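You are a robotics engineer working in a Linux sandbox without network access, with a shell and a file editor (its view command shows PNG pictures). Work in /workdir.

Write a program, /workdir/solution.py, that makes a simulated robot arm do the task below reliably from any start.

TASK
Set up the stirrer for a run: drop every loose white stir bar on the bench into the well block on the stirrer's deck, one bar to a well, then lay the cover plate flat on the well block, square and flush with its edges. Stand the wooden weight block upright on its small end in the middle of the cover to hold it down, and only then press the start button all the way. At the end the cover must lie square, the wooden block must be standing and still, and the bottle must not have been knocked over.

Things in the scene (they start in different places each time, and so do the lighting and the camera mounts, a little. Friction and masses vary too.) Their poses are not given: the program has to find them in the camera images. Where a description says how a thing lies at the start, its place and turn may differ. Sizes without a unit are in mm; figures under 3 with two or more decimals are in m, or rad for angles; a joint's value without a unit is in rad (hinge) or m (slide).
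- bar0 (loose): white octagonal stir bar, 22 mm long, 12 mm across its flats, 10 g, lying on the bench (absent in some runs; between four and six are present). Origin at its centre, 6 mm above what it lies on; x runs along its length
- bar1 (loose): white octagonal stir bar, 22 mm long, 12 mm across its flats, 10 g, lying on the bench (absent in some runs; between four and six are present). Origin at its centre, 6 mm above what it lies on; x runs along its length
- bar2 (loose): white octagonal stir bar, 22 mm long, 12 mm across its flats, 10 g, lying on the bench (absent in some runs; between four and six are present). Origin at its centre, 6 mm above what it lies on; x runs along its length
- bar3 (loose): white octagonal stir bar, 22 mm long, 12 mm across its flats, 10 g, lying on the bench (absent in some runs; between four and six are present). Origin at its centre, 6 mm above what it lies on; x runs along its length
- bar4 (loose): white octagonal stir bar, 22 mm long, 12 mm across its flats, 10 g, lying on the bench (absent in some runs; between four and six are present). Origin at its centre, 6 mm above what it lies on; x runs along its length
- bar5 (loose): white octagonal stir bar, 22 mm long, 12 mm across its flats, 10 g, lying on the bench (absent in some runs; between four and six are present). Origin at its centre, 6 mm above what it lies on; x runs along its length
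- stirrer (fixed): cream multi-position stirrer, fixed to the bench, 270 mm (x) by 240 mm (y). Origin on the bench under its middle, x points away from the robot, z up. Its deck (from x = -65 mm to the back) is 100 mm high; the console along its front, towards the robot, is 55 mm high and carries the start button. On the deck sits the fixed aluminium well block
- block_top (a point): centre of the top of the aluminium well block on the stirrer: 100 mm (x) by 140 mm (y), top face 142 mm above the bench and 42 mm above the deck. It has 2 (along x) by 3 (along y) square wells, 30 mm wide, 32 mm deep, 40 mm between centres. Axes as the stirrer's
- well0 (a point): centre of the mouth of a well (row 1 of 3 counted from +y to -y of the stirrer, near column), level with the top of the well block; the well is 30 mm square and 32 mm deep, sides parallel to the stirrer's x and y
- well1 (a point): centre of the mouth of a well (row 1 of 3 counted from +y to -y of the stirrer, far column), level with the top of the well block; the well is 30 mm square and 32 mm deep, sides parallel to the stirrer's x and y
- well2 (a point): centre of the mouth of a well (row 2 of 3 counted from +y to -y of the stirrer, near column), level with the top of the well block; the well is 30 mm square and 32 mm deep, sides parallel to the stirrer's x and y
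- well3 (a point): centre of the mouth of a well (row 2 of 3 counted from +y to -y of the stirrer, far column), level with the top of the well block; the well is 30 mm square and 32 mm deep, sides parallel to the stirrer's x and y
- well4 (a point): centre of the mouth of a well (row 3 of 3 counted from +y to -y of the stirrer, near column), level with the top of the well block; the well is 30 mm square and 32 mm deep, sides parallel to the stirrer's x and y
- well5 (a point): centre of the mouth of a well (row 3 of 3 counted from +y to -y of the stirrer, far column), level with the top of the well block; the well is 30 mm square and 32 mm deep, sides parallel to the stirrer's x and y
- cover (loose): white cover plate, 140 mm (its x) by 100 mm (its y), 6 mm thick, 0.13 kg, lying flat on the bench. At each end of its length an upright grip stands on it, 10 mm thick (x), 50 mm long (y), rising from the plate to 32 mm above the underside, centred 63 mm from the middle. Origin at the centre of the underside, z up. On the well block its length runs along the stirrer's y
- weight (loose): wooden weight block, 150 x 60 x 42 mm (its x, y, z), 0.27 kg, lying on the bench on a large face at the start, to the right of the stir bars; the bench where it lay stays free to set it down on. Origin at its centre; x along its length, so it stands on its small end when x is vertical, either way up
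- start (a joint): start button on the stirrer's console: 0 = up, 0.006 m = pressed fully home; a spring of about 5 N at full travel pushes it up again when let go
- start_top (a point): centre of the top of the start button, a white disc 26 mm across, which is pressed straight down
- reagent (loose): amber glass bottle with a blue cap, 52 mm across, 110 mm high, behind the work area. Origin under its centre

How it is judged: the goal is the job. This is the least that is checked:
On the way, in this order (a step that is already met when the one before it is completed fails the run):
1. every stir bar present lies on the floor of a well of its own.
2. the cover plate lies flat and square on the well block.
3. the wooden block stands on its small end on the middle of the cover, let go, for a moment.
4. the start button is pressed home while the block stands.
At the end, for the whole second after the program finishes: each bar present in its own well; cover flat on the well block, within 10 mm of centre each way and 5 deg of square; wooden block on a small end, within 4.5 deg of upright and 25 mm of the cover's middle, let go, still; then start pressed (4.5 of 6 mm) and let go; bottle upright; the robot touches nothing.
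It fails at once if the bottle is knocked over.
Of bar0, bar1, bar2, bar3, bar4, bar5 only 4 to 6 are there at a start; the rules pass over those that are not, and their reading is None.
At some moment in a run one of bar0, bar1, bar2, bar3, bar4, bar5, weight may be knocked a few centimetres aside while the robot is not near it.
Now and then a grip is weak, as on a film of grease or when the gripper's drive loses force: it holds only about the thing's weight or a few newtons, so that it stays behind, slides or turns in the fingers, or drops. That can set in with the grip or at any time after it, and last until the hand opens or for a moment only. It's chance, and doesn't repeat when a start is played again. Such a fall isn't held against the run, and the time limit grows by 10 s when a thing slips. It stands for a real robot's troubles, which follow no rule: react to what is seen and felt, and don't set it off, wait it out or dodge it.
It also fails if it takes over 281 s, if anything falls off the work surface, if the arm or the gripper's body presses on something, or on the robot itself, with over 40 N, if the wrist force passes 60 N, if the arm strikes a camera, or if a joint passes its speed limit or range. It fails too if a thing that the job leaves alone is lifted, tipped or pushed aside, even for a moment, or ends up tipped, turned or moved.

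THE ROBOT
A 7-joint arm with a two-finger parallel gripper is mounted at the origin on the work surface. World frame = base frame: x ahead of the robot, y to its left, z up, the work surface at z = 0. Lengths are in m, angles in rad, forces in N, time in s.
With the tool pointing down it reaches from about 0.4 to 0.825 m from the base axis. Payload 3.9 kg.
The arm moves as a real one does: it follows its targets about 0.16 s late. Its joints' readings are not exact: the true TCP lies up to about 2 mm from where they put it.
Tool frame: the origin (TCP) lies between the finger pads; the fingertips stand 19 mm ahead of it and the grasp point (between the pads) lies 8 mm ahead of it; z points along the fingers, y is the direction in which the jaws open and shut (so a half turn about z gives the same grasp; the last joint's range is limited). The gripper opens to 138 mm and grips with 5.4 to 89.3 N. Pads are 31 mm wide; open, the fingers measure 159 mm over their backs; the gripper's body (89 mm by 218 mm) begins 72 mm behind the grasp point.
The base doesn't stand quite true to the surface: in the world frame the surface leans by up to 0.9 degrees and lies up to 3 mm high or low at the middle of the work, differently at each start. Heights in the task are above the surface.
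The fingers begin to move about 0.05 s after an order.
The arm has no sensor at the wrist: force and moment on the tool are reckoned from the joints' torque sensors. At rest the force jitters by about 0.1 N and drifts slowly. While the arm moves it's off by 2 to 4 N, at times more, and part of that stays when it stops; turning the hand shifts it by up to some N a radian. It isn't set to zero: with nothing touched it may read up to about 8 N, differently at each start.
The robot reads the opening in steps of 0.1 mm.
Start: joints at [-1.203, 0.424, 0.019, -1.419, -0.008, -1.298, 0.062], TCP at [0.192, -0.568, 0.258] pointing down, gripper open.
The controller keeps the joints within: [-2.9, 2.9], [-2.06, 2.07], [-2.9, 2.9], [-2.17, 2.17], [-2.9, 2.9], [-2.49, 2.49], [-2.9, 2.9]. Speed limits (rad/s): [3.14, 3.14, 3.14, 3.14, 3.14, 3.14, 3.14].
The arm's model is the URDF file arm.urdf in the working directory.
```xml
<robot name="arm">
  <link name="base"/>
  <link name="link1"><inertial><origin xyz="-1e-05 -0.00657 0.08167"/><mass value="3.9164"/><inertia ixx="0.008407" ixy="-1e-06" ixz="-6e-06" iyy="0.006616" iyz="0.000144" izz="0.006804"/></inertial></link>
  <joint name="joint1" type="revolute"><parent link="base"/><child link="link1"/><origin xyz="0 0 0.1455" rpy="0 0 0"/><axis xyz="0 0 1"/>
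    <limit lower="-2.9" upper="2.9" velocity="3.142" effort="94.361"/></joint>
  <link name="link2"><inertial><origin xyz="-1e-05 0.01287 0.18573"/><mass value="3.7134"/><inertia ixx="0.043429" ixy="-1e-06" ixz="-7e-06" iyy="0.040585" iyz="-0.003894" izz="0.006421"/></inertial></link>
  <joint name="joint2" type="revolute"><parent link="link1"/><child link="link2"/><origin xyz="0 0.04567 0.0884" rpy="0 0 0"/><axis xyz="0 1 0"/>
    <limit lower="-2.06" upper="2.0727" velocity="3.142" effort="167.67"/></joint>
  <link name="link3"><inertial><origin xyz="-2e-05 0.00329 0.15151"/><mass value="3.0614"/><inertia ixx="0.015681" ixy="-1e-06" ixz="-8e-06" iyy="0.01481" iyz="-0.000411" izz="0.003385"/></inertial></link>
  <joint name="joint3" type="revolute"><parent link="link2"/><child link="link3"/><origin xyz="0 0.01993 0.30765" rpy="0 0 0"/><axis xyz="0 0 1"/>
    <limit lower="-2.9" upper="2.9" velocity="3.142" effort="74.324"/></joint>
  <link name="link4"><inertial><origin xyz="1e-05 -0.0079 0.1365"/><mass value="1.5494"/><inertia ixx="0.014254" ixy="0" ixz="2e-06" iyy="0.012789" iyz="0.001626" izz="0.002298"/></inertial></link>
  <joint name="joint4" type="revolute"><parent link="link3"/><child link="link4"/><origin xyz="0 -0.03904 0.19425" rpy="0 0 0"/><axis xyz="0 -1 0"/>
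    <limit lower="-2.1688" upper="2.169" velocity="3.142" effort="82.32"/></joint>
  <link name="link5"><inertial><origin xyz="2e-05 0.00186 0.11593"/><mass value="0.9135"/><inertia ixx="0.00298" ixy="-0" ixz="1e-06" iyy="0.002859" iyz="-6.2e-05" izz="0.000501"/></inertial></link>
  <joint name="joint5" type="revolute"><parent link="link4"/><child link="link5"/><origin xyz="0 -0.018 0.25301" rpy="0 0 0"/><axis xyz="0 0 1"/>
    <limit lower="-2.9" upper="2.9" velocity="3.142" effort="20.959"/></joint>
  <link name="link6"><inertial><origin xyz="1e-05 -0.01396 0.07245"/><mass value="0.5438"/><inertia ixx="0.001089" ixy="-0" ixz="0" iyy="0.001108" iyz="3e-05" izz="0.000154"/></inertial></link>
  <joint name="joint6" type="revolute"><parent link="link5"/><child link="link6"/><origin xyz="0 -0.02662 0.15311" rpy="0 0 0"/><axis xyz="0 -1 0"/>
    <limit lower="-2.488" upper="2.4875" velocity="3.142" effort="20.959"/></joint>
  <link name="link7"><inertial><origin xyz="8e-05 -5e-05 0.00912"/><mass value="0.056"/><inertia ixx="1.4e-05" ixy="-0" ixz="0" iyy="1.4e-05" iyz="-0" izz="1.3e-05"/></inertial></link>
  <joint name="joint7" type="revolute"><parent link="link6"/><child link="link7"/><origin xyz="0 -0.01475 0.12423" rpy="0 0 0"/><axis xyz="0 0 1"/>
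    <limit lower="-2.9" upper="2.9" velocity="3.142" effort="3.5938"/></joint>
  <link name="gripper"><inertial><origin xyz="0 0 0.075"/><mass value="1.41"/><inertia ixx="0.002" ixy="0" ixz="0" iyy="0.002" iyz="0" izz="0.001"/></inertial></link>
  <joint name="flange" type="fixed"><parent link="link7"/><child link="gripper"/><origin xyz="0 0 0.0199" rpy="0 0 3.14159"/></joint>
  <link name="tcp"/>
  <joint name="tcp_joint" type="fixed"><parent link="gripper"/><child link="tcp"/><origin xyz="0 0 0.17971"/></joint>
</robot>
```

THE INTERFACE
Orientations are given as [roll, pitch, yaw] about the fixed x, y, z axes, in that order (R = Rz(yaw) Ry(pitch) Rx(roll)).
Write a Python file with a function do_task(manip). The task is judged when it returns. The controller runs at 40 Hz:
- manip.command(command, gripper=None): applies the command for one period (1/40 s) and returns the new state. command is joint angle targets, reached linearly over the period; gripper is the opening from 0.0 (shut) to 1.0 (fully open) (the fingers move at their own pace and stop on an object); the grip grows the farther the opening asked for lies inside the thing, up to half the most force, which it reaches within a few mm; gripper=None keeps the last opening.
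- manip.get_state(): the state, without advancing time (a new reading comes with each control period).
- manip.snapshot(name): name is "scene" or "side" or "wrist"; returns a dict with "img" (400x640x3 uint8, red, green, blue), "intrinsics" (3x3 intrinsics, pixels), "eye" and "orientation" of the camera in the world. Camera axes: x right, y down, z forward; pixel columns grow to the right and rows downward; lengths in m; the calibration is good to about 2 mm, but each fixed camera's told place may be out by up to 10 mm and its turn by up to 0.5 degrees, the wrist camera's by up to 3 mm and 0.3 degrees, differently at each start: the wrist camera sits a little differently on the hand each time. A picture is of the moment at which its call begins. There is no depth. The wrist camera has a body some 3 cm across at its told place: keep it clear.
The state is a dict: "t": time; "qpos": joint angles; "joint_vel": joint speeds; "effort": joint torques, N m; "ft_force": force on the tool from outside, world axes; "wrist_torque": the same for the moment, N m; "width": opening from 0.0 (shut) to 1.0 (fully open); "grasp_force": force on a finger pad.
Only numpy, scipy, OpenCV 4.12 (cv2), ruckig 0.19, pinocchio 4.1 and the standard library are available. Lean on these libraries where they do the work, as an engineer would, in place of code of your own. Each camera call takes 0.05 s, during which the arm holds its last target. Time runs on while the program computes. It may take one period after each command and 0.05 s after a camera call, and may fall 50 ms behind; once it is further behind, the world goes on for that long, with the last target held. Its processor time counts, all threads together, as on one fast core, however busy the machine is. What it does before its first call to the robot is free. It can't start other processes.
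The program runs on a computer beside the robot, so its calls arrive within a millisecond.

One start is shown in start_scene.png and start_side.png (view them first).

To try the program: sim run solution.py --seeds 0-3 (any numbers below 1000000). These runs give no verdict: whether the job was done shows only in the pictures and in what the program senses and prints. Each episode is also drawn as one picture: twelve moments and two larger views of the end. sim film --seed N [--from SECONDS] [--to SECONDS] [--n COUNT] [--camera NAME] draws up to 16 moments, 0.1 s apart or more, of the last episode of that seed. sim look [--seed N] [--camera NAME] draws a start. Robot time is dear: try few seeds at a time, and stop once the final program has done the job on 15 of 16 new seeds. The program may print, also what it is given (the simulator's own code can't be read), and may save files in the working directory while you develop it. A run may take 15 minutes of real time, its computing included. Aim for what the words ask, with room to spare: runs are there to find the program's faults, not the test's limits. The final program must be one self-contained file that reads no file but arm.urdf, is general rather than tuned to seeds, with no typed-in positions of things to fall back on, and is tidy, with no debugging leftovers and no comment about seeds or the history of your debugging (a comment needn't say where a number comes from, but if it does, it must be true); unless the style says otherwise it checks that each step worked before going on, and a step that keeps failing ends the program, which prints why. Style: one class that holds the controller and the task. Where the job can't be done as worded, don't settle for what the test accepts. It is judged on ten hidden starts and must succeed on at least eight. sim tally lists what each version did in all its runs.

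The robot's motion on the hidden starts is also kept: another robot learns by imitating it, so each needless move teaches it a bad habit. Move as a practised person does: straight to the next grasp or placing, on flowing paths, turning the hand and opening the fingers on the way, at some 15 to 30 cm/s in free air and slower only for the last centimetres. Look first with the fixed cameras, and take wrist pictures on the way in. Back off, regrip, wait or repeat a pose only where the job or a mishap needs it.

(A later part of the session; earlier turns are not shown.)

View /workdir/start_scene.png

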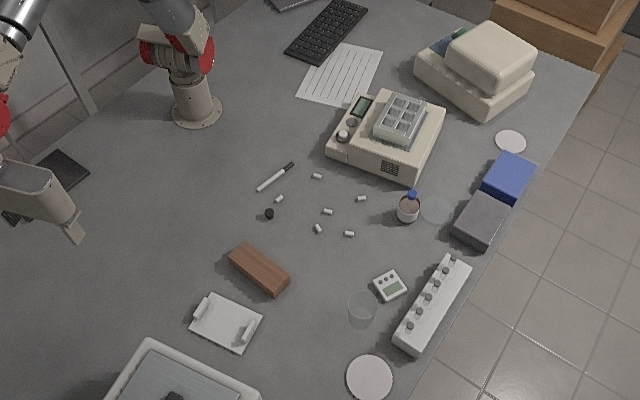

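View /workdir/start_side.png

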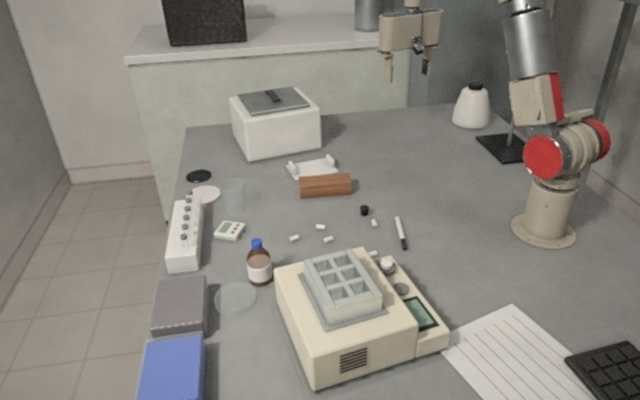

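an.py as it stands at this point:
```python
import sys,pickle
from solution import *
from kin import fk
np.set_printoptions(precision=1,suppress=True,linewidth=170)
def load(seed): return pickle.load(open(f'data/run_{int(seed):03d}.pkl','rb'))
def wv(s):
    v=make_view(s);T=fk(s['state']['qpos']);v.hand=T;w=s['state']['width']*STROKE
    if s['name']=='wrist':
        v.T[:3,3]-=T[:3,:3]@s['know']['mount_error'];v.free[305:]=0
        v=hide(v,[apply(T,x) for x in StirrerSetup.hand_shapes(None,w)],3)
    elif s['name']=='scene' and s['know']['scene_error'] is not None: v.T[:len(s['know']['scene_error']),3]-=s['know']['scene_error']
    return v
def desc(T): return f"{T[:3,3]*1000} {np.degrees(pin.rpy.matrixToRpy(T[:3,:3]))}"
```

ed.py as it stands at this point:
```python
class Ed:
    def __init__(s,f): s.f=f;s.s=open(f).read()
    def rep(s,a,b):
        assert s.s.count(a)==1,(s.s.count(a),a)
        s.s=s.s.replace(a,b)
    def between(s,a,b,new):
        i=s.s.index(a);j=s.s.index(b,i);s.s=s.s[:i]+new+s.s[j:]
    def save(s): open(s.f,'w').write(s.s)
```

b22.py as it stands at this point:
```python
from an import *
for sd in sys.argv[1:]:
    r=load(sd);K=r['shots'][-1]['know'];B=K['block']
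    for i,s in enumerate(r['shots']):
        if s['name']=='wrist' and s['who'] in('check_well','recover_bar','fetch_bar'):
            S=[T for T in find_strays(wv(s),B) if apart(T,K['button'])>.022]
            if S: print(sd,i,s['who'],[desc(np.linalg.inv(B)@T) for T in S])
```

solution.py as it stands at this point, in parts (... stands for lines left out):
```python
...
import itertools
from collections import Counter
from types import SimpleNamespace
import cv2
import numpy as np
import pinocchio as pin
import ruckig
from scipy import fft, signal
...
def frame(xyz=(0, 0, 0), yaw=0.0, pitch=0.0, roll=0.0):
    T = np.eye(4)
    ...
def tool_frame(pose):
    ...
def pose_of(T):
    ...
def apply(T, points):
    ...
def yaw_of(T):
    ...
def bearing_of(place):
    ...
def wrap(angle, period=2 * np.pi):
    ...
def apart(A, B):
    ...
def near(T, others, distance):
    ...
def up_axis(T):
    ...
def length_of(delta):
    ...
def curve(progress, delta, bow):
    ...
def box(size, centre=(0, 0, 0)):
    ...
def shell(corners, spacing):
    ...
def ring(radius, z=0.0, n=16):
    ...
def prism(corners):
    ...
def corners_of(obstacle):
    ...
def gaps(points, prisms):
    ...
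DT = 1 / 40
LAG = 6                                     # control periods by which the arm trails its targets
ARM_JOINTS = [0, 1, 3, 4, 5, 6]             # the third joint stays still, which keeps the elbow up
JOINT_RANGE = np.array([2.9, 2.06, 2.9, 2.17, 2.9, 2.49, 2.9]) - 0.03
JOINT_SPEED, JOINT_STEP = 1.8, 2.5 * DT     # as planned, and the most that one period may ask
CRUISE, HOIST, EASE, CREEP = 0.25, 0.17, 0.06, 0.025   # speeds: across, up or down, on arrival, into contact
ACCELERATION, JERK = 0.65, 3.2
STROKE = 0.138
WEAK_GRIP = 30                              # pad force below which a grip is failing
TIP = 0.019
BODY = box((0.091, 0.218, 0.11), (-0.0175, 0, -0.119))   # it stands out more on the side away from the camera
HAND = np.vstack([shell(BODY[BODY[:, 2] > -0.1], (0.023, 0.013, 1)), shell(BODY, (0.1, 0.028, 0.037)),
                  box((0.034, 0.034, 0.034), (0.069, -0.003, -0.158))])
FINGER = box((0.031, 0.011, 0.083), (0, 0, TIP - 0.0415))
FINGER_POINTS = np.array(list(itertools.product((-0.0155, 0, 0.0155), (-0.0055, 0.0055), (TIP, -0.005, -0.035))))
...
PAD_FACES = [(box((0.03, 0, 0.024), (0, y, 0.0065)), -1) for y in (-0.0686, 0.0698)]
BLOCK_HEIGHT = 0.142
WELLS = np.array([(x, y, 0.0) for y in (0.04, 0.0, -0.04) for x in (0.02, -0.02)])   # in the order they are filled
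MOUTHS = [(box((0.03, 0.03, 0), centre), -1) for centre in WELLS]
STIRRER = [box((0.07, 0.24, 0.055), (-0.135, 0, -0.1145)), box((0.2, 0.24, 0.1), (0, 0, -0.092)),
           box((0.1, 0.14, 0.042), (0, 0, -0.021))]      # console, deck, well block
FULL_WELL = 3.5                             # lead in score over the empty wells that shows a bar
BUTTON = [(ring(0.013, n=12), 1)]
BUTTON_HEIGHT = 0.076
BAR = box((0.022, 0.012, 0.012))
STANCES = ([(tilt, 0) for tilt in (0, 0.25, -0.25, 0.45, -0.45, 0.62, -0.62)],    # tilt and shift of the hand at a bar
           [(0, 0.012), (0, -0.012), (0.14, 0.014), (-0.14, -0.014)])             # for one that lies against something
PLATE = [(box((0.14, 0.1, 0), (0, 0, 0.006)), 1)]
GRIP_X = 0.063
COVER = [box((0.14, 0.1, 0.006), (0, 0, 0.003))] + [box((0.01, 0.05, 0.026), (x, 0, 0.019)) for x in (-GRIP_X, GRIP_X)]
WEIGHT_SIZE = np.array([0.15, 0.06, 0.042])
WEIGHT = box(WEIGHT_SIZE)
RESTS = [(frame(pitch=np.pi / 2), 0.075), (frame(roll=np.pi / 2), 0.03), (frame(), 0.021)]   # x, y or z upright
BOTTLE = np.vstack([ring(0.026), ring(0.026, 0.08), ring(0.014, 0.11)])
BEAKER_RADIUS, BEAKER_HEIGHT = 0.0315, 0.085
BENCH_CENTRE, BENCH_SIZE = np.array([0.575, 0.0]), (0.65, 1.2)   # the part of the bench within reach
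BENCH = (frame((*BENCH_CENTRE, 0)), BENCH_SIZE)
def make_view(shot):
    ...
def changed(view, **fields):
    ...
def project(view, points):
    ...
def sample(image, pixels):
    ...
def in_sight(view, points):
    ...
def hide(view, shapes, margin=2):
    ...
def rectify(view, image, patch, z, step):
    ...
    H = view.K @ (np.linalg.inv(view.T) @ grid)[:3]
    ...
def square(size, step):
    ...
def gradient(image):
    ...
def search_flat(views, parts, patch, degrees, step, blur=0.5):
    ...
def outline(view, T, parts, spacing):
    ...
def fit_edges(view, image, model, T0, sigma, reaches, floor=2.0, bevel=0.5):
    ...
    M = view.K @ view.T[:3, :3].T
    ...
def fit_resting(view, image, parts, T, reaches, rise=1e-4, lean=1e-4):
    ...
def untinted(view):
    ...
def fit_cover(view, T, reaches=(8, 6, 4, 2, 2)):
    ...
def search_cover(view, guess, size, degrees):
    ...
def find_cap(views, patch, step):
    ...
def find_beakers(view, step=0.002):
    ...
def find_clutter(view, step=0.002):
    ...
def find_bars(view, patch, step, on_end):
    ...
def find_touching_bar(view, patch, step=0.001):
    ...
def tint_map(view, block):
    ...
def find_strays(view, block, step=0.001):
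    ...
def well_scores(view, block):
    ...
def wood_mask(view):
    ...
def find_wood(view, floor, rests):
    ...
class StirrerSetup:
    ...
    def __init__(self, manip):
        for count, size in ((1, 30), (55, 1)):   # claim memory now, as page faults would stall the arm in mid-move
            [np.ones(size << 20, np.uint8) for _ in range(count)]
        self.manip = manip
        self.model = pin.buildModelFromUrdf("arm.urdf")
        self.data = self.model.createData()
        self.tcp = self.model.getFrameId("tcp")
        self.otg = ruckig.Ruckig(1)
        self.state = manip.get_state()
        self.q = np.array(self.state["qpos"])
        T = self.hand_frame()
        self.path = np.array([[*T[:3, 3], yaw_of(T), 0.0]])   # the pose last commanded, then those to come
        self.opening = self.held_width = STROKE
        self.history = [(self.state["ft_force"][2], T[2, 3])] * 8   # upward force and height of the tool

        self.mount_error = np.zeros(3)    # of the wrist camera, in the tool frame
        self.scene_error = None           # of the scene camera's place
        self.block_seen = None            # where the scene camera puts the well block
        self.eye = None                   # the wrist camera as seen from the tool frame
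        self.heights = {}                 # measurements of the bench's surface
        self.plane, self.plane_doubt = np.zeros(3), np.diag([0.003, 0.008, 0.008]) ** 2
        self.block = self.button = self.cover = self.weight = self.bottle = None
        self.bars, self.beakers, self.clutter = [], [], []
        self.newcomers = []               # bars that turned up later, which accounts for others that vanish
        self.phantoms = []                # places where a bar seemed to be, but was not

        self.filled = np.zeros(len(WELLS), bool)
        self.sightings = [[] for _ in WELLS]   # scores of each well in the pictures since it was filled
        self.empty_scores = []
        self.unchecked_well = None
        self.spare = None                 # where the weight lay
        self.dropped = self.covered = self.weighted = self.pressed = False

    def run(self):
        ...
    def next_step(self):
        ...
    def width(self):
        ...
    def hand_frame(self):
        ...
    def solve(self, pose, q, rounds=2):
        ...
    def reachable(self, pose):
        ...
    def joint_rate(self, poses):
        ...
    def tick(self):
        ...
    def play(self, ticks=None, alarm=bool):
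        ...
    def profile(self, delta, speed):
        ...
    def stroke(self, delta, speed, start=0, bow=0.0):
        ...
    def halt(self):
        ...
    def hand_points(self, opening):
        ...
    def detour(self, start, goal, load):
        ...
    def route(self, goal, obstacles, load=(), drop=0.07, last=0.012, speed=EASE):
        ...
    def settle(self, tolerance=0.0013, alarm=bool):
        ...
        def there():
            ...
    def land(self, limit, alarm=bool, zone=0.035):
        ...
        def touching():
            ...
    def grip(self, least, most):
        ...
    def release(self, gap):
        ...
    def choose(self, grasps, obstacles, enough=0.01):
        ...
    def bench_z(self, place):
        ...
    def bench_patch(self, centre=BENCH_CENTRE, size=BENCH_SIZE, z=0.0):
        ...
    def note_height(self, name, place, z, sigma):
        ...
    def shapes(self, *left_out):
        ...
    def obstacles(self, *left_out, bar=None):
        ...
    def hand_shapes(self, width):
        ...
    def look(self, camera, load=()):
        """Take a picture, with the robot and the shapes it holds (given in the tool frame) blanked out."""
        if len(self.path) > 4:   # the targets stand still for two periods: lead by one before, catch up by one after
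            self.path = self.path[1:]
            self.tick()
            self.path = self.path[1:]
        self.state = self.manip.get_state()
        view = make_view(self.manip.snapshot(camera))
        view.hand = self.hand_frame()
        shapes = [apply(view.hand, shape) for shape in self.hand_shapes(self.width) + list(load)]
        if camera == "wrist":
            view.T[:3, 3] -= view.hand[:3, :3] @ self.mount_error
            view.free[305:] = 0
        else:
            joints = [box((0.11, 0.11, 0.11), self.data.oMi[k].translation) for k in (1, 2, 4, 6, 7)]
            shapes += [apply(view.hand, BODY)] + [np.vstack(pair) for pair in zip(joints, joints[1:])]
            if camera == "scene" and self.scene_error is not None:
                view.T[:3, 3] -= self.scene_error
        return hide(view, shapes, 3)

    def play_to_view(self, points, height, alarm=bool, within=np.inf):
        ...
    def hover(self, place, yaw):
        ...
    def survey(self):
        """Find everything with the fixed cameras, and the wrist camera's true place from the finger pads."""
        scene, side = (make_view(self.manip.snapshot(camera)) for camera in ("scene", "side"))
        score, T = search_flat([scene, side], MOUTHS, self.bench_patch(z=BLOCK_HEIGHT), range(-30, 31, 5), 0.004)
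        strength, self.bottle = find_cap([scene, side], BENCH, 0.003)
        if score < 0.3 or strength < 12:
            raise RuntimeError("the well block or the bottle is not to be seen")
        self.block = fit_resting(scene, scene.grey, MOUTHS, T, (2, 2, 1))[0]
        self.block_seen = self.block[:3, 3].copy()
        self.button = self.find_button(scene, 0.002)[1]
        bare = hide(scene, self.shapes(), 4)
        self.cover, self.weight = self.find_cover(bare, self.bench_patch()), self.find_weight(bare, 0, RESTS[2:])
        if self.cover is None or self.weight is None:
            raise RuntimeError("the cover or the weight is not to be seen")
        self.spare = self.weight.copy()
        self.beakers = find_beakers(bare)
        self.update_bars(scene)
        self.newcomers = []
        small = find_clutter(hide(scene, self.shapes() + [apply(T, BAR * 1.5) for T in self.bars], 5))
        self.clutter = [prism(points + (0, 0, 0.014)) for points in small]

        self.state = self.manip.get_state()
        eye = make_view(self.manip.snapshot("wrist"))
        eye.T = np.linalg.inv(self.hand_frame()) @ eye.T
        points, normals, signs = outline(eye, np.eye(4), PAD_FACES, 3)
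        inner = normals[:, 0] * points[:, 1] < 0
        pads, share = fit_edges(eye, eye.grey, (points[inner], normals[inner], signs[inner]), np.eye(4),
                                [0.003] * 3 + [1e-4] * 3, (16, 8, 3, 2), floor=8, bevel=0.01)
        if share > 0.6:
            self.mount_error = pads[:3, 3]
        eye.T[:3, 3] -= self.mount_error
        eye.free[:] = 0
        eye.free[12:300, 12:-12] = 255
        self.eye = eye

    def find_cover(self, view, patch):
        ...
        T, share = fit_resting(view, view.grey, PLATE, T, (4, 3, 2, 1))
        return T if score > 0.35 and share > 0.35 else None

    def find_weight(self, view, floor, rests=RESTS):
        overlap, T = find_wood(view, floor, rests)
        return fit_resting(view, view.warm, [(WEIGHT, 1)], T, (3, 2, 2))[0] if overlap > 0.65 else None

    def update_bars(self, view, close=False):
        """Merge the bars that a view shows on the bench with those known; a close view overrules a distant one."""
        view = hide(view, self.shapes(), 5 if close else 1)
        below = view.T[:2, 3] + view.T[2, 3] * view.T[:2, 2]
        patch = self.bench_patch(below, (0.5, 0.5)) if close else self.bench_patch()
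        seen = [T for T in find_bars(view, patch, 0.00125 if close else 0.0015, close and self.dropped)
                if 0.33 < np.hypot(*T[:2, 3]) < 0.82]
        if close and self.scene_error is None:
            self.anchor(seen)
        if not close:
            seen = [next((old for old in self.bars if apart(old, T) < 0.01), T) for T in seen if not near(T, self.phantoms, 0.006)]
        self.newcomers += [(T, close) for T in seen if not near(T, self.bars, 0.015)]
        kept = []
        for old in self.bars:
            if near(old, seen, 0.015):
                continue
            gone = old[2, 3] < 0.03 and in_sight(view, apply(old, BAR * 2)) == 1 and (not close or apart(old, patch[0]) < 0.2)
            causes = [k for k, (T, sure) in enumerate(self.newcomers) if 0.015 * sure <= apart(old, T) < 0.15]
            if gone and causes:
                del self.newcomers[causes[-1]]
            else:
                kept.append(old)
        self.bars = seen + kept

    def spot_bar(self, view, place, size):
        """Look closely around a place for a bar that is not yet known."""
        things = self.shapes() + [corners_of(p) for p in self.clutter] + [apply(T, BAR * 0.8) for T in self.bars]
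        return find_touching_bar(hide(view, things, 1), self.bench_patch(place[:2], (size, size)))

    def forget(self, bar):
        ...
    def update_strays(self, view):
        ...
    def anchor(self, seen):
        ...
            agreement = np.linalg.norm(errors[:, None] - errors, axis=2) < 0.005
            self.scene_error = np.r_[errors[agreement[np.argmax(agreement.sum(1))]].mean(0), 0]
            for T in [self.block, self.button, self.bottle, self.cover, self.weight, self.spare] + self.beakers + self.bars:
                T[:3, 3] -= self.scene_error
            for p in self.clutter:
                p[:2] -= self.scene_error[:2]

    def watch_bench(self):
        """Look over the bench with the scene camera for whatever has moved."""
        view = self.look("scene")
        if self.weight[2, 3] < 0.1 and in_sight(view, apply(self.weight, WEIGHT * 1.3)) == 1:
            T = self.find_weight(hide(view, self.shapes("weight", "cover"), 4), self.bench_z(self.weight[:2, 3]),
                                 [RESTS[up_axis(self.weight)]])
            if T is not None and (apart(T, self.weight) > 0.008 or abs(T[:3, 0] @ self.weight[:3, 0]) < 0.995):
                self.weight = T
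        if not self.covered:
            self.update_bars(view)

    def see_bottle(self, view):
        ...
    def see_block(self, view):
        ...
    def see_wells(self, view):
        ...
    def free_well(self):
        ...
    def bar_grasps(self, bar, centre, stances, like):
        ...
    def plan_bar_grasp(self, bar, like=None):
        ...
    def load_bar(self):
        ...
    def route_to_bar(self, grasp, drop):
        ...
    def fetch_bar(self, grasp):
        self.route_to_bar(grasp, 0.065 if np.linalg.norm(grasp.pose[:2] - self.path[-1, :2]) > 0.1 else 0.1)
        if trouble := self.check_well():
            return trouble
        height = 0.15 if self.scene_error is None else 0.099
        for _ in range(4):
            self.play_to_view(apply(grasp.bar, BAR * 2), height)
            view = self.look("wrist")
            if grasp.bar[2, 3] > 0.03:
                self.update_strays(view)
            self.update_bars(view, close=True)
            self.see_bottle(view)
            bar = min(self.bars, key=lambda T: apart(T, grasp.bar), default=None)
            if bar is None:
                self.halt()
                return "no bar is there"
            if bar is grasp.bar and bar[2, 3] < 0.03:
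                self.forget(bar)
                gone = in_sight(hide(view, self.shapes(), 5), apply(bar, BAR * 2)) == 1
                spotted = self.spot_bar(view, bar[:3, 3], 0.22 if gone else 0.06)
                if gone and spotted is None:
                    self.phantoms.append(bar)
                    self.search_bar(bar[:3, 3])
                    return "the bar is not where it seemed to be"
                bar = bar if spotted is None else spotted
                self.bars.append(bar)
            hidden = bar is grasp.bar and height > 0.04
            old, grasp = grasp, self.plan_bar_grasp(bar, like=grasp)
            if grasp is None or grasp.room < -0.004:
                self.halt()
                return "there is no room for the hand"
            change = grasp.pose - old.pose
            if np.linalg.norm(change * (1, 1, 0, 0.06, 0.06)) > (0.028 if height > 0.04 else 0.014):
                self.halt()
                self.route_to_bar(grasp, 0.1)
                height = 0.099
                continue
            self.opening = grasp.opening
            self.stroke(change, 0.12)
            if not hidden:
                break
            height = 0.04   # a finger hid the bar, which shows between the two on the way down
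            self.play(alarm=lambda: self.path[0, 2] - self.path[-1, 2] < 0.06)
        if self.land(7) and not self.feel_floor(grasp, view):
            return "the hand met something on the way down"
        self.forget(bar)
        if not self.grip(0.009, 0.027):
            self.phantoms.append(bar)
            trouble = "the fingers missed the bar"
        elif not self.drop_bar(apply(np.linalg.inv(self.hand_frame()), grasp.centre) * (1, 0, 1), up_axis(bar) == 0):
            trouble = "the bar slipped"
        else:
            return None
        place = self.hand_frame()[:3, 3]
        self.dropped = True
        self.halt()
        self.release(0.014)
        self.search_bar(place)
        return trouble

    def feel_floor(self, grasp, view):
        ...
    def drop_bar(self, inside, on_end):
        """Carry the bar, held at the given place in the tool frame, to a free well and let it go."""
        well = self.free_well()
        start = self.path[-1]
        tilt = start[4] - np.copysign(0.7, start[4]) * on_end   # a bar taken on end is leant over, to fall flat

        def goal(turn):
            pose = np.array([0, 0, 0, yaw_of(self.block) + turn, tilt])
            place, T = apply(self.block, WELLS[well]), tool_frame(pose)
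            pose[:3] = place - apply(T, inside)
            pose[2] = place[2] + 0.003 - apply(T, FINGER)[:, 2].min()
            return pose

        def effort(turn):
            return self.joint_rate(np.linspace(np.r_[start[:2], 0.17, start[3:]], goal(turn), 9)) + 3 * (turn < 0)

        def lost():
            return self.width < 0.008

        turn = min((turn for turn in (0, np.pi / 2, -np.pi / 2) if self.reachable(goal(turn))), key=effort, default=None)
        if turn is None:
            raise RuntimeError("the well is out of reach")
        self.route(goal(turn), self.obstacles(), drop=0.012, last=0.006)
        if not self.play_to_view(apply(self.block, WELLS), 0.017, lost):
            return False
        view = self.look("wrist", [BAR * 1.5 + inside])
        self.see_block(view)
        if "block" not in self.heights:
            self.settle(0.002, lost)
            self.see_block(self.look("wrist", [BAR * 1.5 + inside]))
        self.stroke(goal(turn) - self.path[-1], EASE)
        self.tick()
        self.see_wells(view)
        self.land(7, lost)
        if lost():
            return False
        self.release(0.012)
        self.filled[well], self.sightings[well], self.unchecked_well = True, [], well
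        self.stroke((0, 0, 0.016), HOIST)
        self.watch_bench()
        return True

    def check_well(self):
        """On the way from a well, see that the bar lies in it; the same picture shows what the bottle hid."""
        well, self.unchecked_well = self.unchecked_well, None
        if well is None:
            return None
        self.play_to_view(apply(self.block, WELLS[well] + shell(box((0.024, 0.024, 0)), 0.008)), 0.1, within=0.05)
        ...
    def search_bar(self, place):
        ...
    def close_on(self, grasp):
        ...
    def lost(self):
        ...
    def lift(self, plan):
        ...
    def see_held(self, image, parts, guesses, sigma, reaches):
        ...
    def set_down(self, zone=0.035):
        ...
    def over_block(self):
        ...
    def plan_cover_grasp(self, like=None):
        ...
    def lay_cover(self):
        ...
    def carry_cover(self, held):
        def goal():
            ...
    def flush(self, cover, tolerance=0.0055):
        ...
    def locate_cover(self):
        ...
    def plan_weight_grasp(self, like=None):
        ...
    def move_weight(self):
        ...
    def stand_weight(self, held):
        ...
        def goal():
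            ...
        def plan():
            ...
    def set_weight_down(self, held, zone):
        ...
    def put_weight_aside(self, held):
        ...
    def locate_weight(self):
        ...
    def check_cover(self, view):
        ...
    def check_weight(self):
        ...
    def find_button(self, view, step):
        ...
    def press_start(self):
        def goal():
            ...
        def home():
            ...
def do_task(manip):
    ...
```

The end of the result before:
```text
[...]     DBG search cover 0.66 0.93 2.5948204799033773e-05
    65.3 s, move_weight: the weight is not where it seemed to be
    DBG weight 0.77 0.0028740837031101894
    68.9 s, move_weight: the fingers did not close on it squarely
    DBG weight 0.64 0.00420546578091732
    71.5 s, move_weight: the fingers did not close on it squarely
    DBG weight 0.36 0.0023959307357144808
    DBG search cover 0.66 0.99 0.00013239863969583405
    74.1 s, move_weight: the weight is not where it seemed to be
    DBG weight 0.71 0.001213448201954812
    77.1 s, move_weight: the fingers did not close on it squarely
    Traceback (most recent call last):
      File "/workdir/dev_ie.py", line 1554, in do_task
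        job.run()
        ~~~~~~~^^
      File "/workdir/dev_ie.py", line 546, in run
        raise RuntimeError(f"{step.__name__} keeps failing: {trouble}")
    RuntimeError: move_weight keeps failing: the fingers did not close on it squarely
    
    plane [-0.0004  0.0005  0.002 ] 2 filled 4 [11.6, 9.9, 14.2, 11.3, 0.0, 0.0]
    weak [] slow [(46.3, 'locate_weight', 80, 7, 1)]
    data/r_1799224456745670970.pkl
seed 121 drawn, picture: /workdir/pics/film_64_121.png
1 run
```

```bash
cd /workdir && sim film --seed 118 --from 6.9 --to 9.3 --n 12 --camera wrist; sim film --seed 118 --from 8.1 --to 9.3 --n 4 --camera scene; ls -t pics | head -3
```

View /workdir/pics/film_62_118.png

```text
picture: /workdir/pics/part_3_118.png
picture: /workdir/pics/part_4_118.png
part_4_118.png
part_3_118.png
film_64_121.png
```

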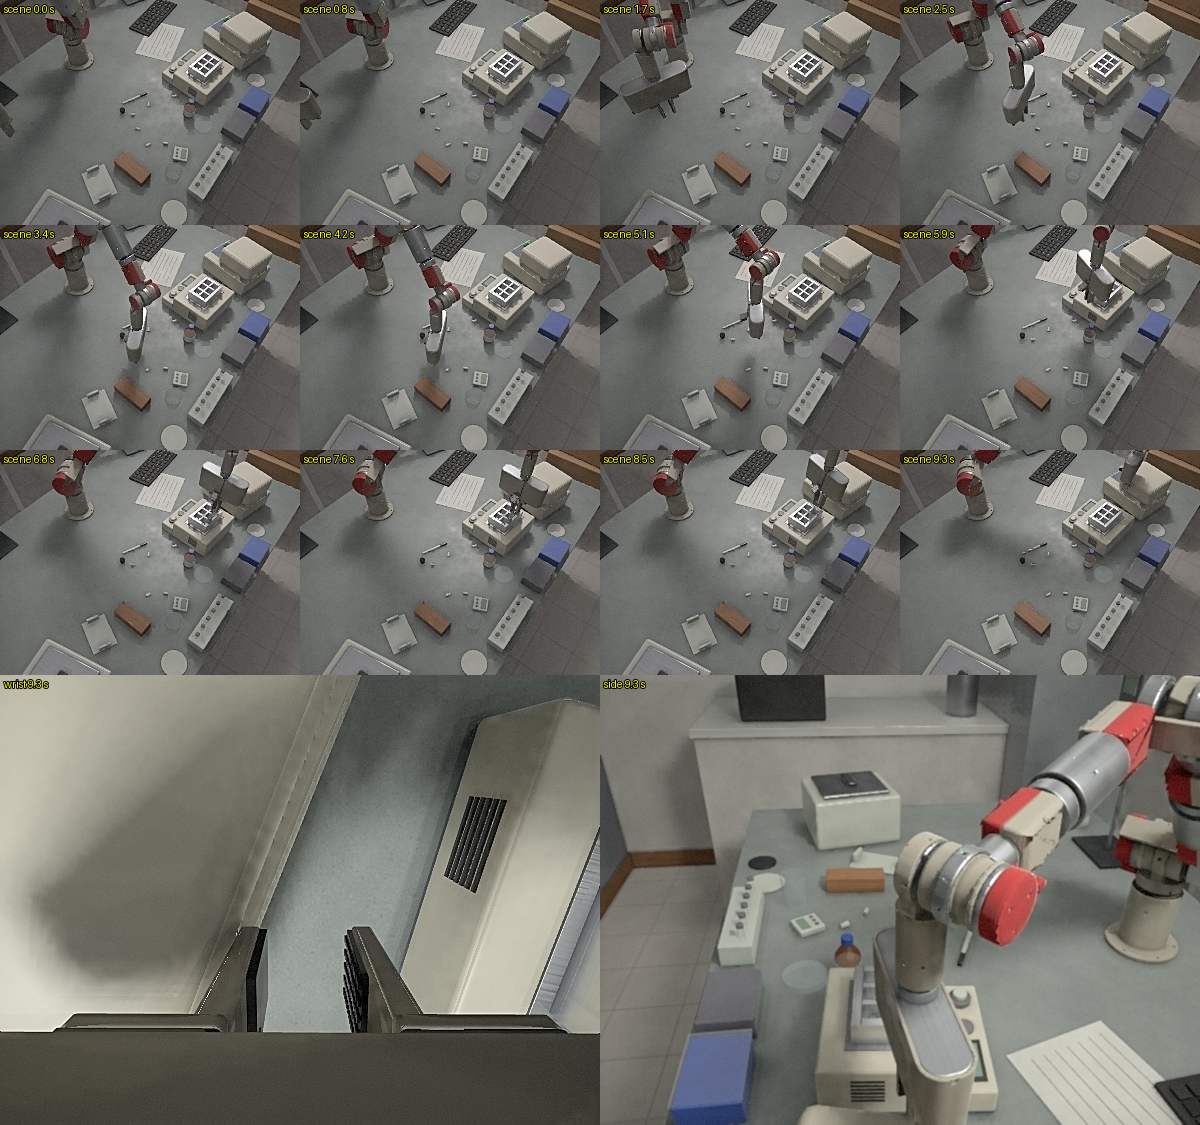

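View /workdir/pics/part_3_118.png

```bash
cd /workdir && export OPENBLAS_NUM_THREADS=1; cat > b27.py <<'E'
from an import *
class M:
    def __init__(s,d): s.d=d
    def get_state(s): return s.d[0]['state']
    def snapshot(s,n): return next(x for x in s.d if x['name']==n)
ims=[];R=[]
for sd in sys.argv[1:]:
    r=load(sd);j=StirrerSetup(M(r['shots']));j.survey();bench=np.median(rectify(make_view(r['shots'][0]),make_view(r['shots'][0]).warm,BENCH,0,.01)[0])
    C=r['cmd'];picks=[fk(b[2]['qpos']) for a,b in zip(C,C[1:]) if a[2]['grasp_force']<20<b[2]['grasp_force'] and .06<b[2]['width']<.2]
    for i,s in enumerate(r['shots']):
        k=s['know']
        if s['name']=='side' or s['who'] not in('fetch_bar','check_well','search_bar','recover_bar','watch_bench','lay_cover') or k['scene_error'] is None or k['cover'][2,3]>.05: continue
        for a in('block','bottle','cover','weight'): setattr(j,a,k[a])
        close=s['name']=='wrist';v=wv(s)
        if not close:
            j.state=s['state'];j.manip=type('X',(),dict(get_state=lambda _:s['state'],snapshot=lambda _,n:s))();j.scene_error=np.r_[k['scene_error'],0][:3];v=j.look('scene')
        v=hide(v,j.shapes(),5 if close else 1);below = v.T[:2, 3] + v.T[2, 3] * v.T[:2, 2]
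        for T in find_bars(v,j.bench_patch(below,(.5,.5)) if close else j.bench_patch(),.00125 if close else .0015,close):
            px=project(v,T[:3,3]+ring(.022));w=np.median(sample(v.warm,px))-bench
            if near(T,picks,.03): R.append((w,*T[:2,3],apply(np.linalg.inv(j.block),T[:3,3])[1],close));continue
            im=rectify(v,s['img'][:,:,::-1]*(.6+.4*(v.free[...,None]>0)),(frame(T[:3,3]),(.08,.08)),0,.0004)[0][::-1].astype(np.uint8).copy()
            cv2.putText(im,f"{sd} {i} {s['name']} {'st' if up_axis(T)==0 else ''}",(3,15),0,.45,(0,0,255));cv2.putText(im,"%.2f %.2f w%.0f"%(*T[:2,3],w),(3,190),0,.45,(0,0,255));ims.append(im)
R=np.array(R);np.set_printoptions(precision=2);print(len(R),np.percentile(R,[0,1,50,99,100],axis=0).T,len(ims))
ims=ims[:63];ims+=[ims[0]*0]*(-len(ims)%9)
cv2.imwrite('m.png',np.vstack([np.hstack(ims[i:i+9]) for i in range(0,len(ims),9)]))
E
python b27.py 3 4 5 6 100 101 102 103 104 105 106 107 109 110 111 112 113 114 115 116 117 119 120 121
```

View /workdir/m.png

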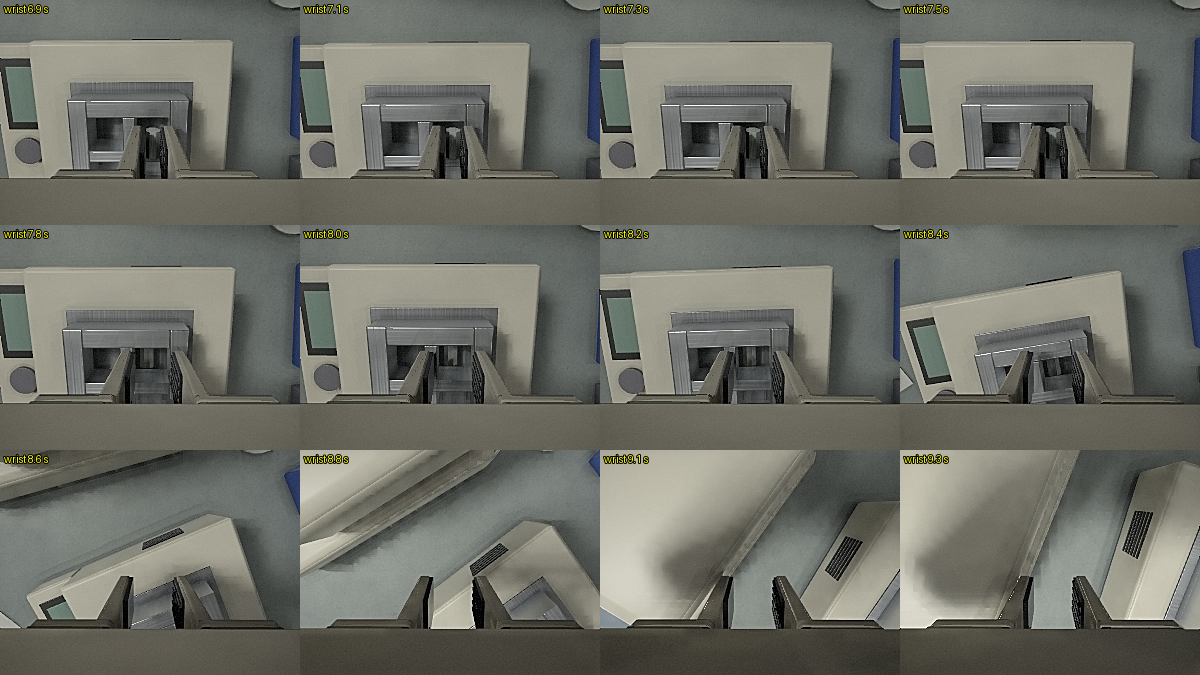

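```text
366 [[-3.49 -3.16 -0.24  0.87  1.4 ]
 [ 0.42  0.43  0.55  0.7   0.75]
 [-0.21 -0.21 -0.07  0.07  0.07]
 [-0.47 -0.47 -0.32 -0.17 -0.16]
 [ 0.    0.    0.    1.    1.  ]] 39
```

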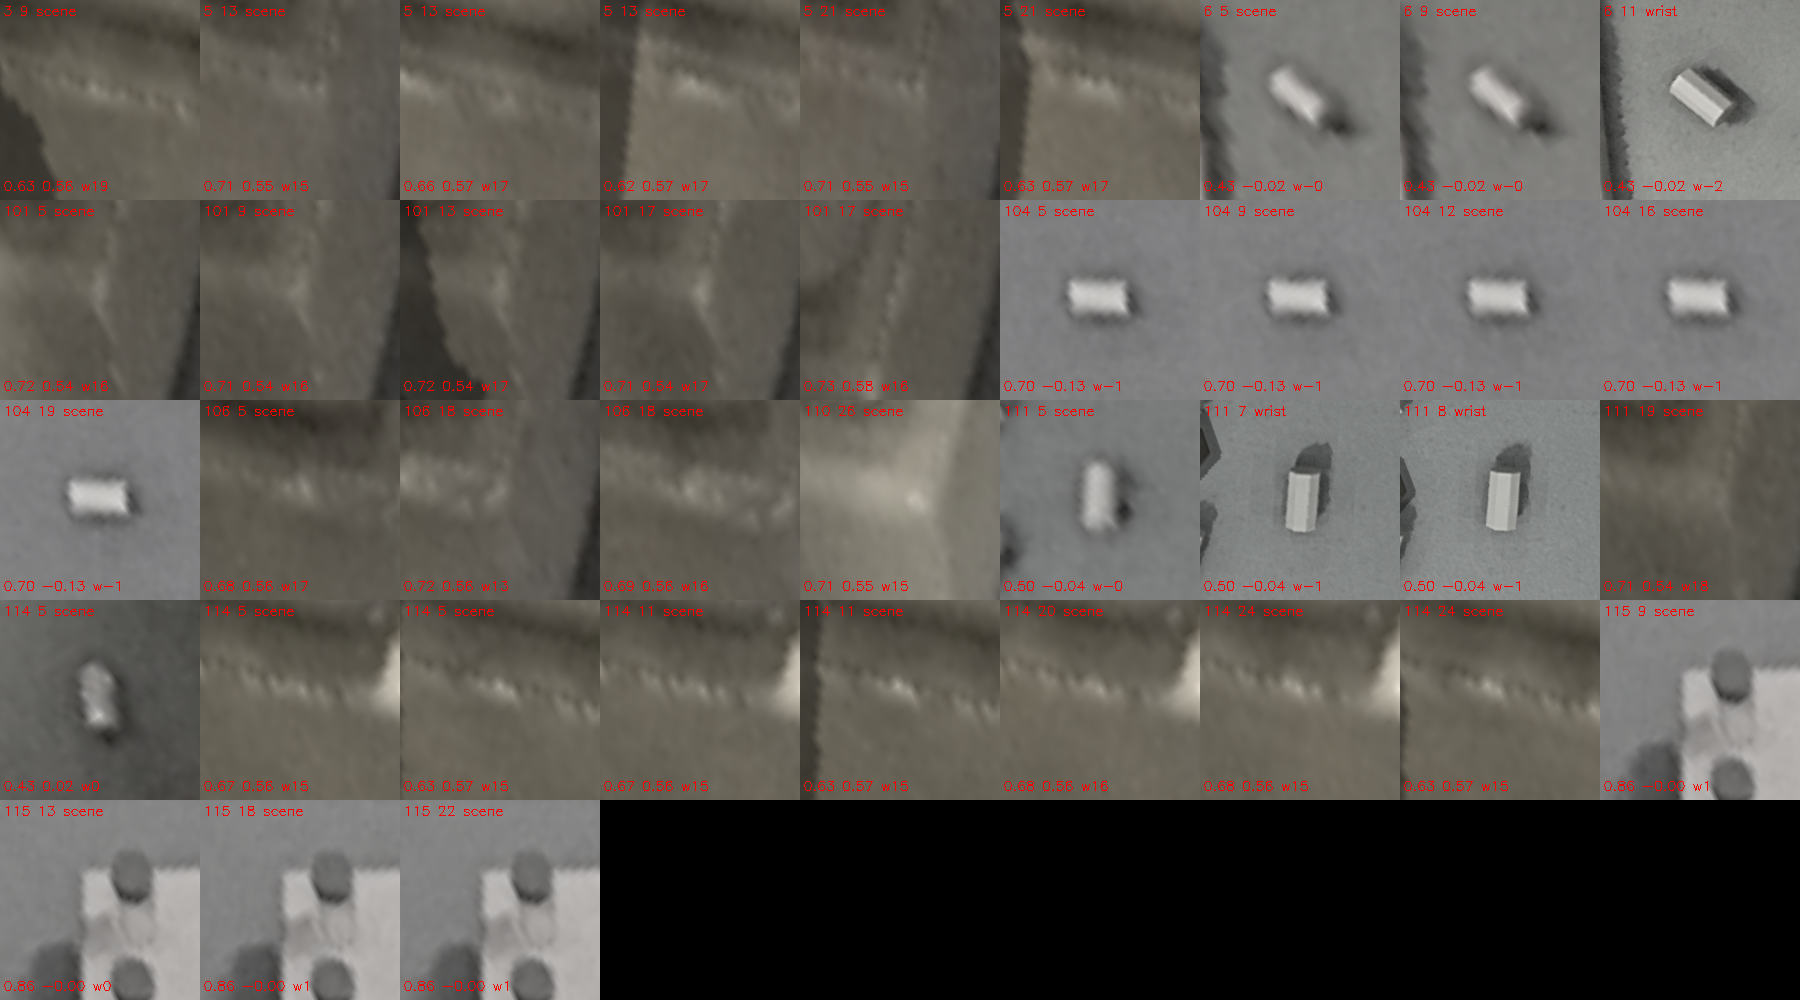

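```bash
cd /workdir && python - <<'E'
from ed import Ed
e=Ed('tail.py')
e.rep('''                if 0.33 < np.hypot(*T[:2, 3]) < 0.82]''','''                if self.on_open_bench(view, T)]''')
e.rep("    def update_bars(",'''    def on_open_bench(self, view, T):
        """Whether a spot is within reach, short of the stirrer's far side, and on ground of the bench's colour."""
        warmth = np.percentile(sample(view.warm, project(view, T[:3, 3] + ring(0.02))), 30) - self.bench_warmth
        beyond = apply(np.linalg.inv(self.block), T[:3, 3])[1] > STIRRER[1][:, 1].max()
        return 0.33 < np.hypot(*T[:2, 3]) < 0.81 and not beyond and warmth < 7

    def update_bars(''')
e.rep("        self.spare = self.weight.copy()\n","        self.spare = self.weight.copy()\n        self.bench_warmth = np.median(rectify(scene, scene.warm, BENCH, 0, 0.01)[0])\n")
e.rep("        self.heights = {}  ","        self.bench_warmth = 0.0\n        self.heights = {}  ")
e.rep("        return find_touching_bar(hide(view, things, 1), self.bench_patch(place[:2], (size, size)))","        T = find_touching_bar(hide(view, things, 1), self.bench_patch(place[:2], (size, size)))\n        return T if T is not None and self.on_open_bench(view, T) else None")
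e.rep('''        def effort(turn):
            return self.joint_rate(np.linspace(np.r_[start[:2], 0.17, start[3:]], goal(turn), 9)) + 3 * (turn < 0)
''','''        def effort(turn):
            """Turning the camera away from the wells, or leaning the hand out beyond the stirrer, counts extra."""
            way = np.linspace(np.r_[start[:2], 0.17, start[3:]], goal(turn), 9)
            return self.joint_rate(way) + 3 * (turn < 0) + 8 * max(0, tilt * turn)
''')
e.save()
E
export OPENBLAS_NUM_THREADS=1; cat head.py tail.py > solution.py; python show.py 121 41 62 all; cp m.png m1.png;  python show.py 120 44 80
```

View /workdir/m1.png

View /workdir/m.png

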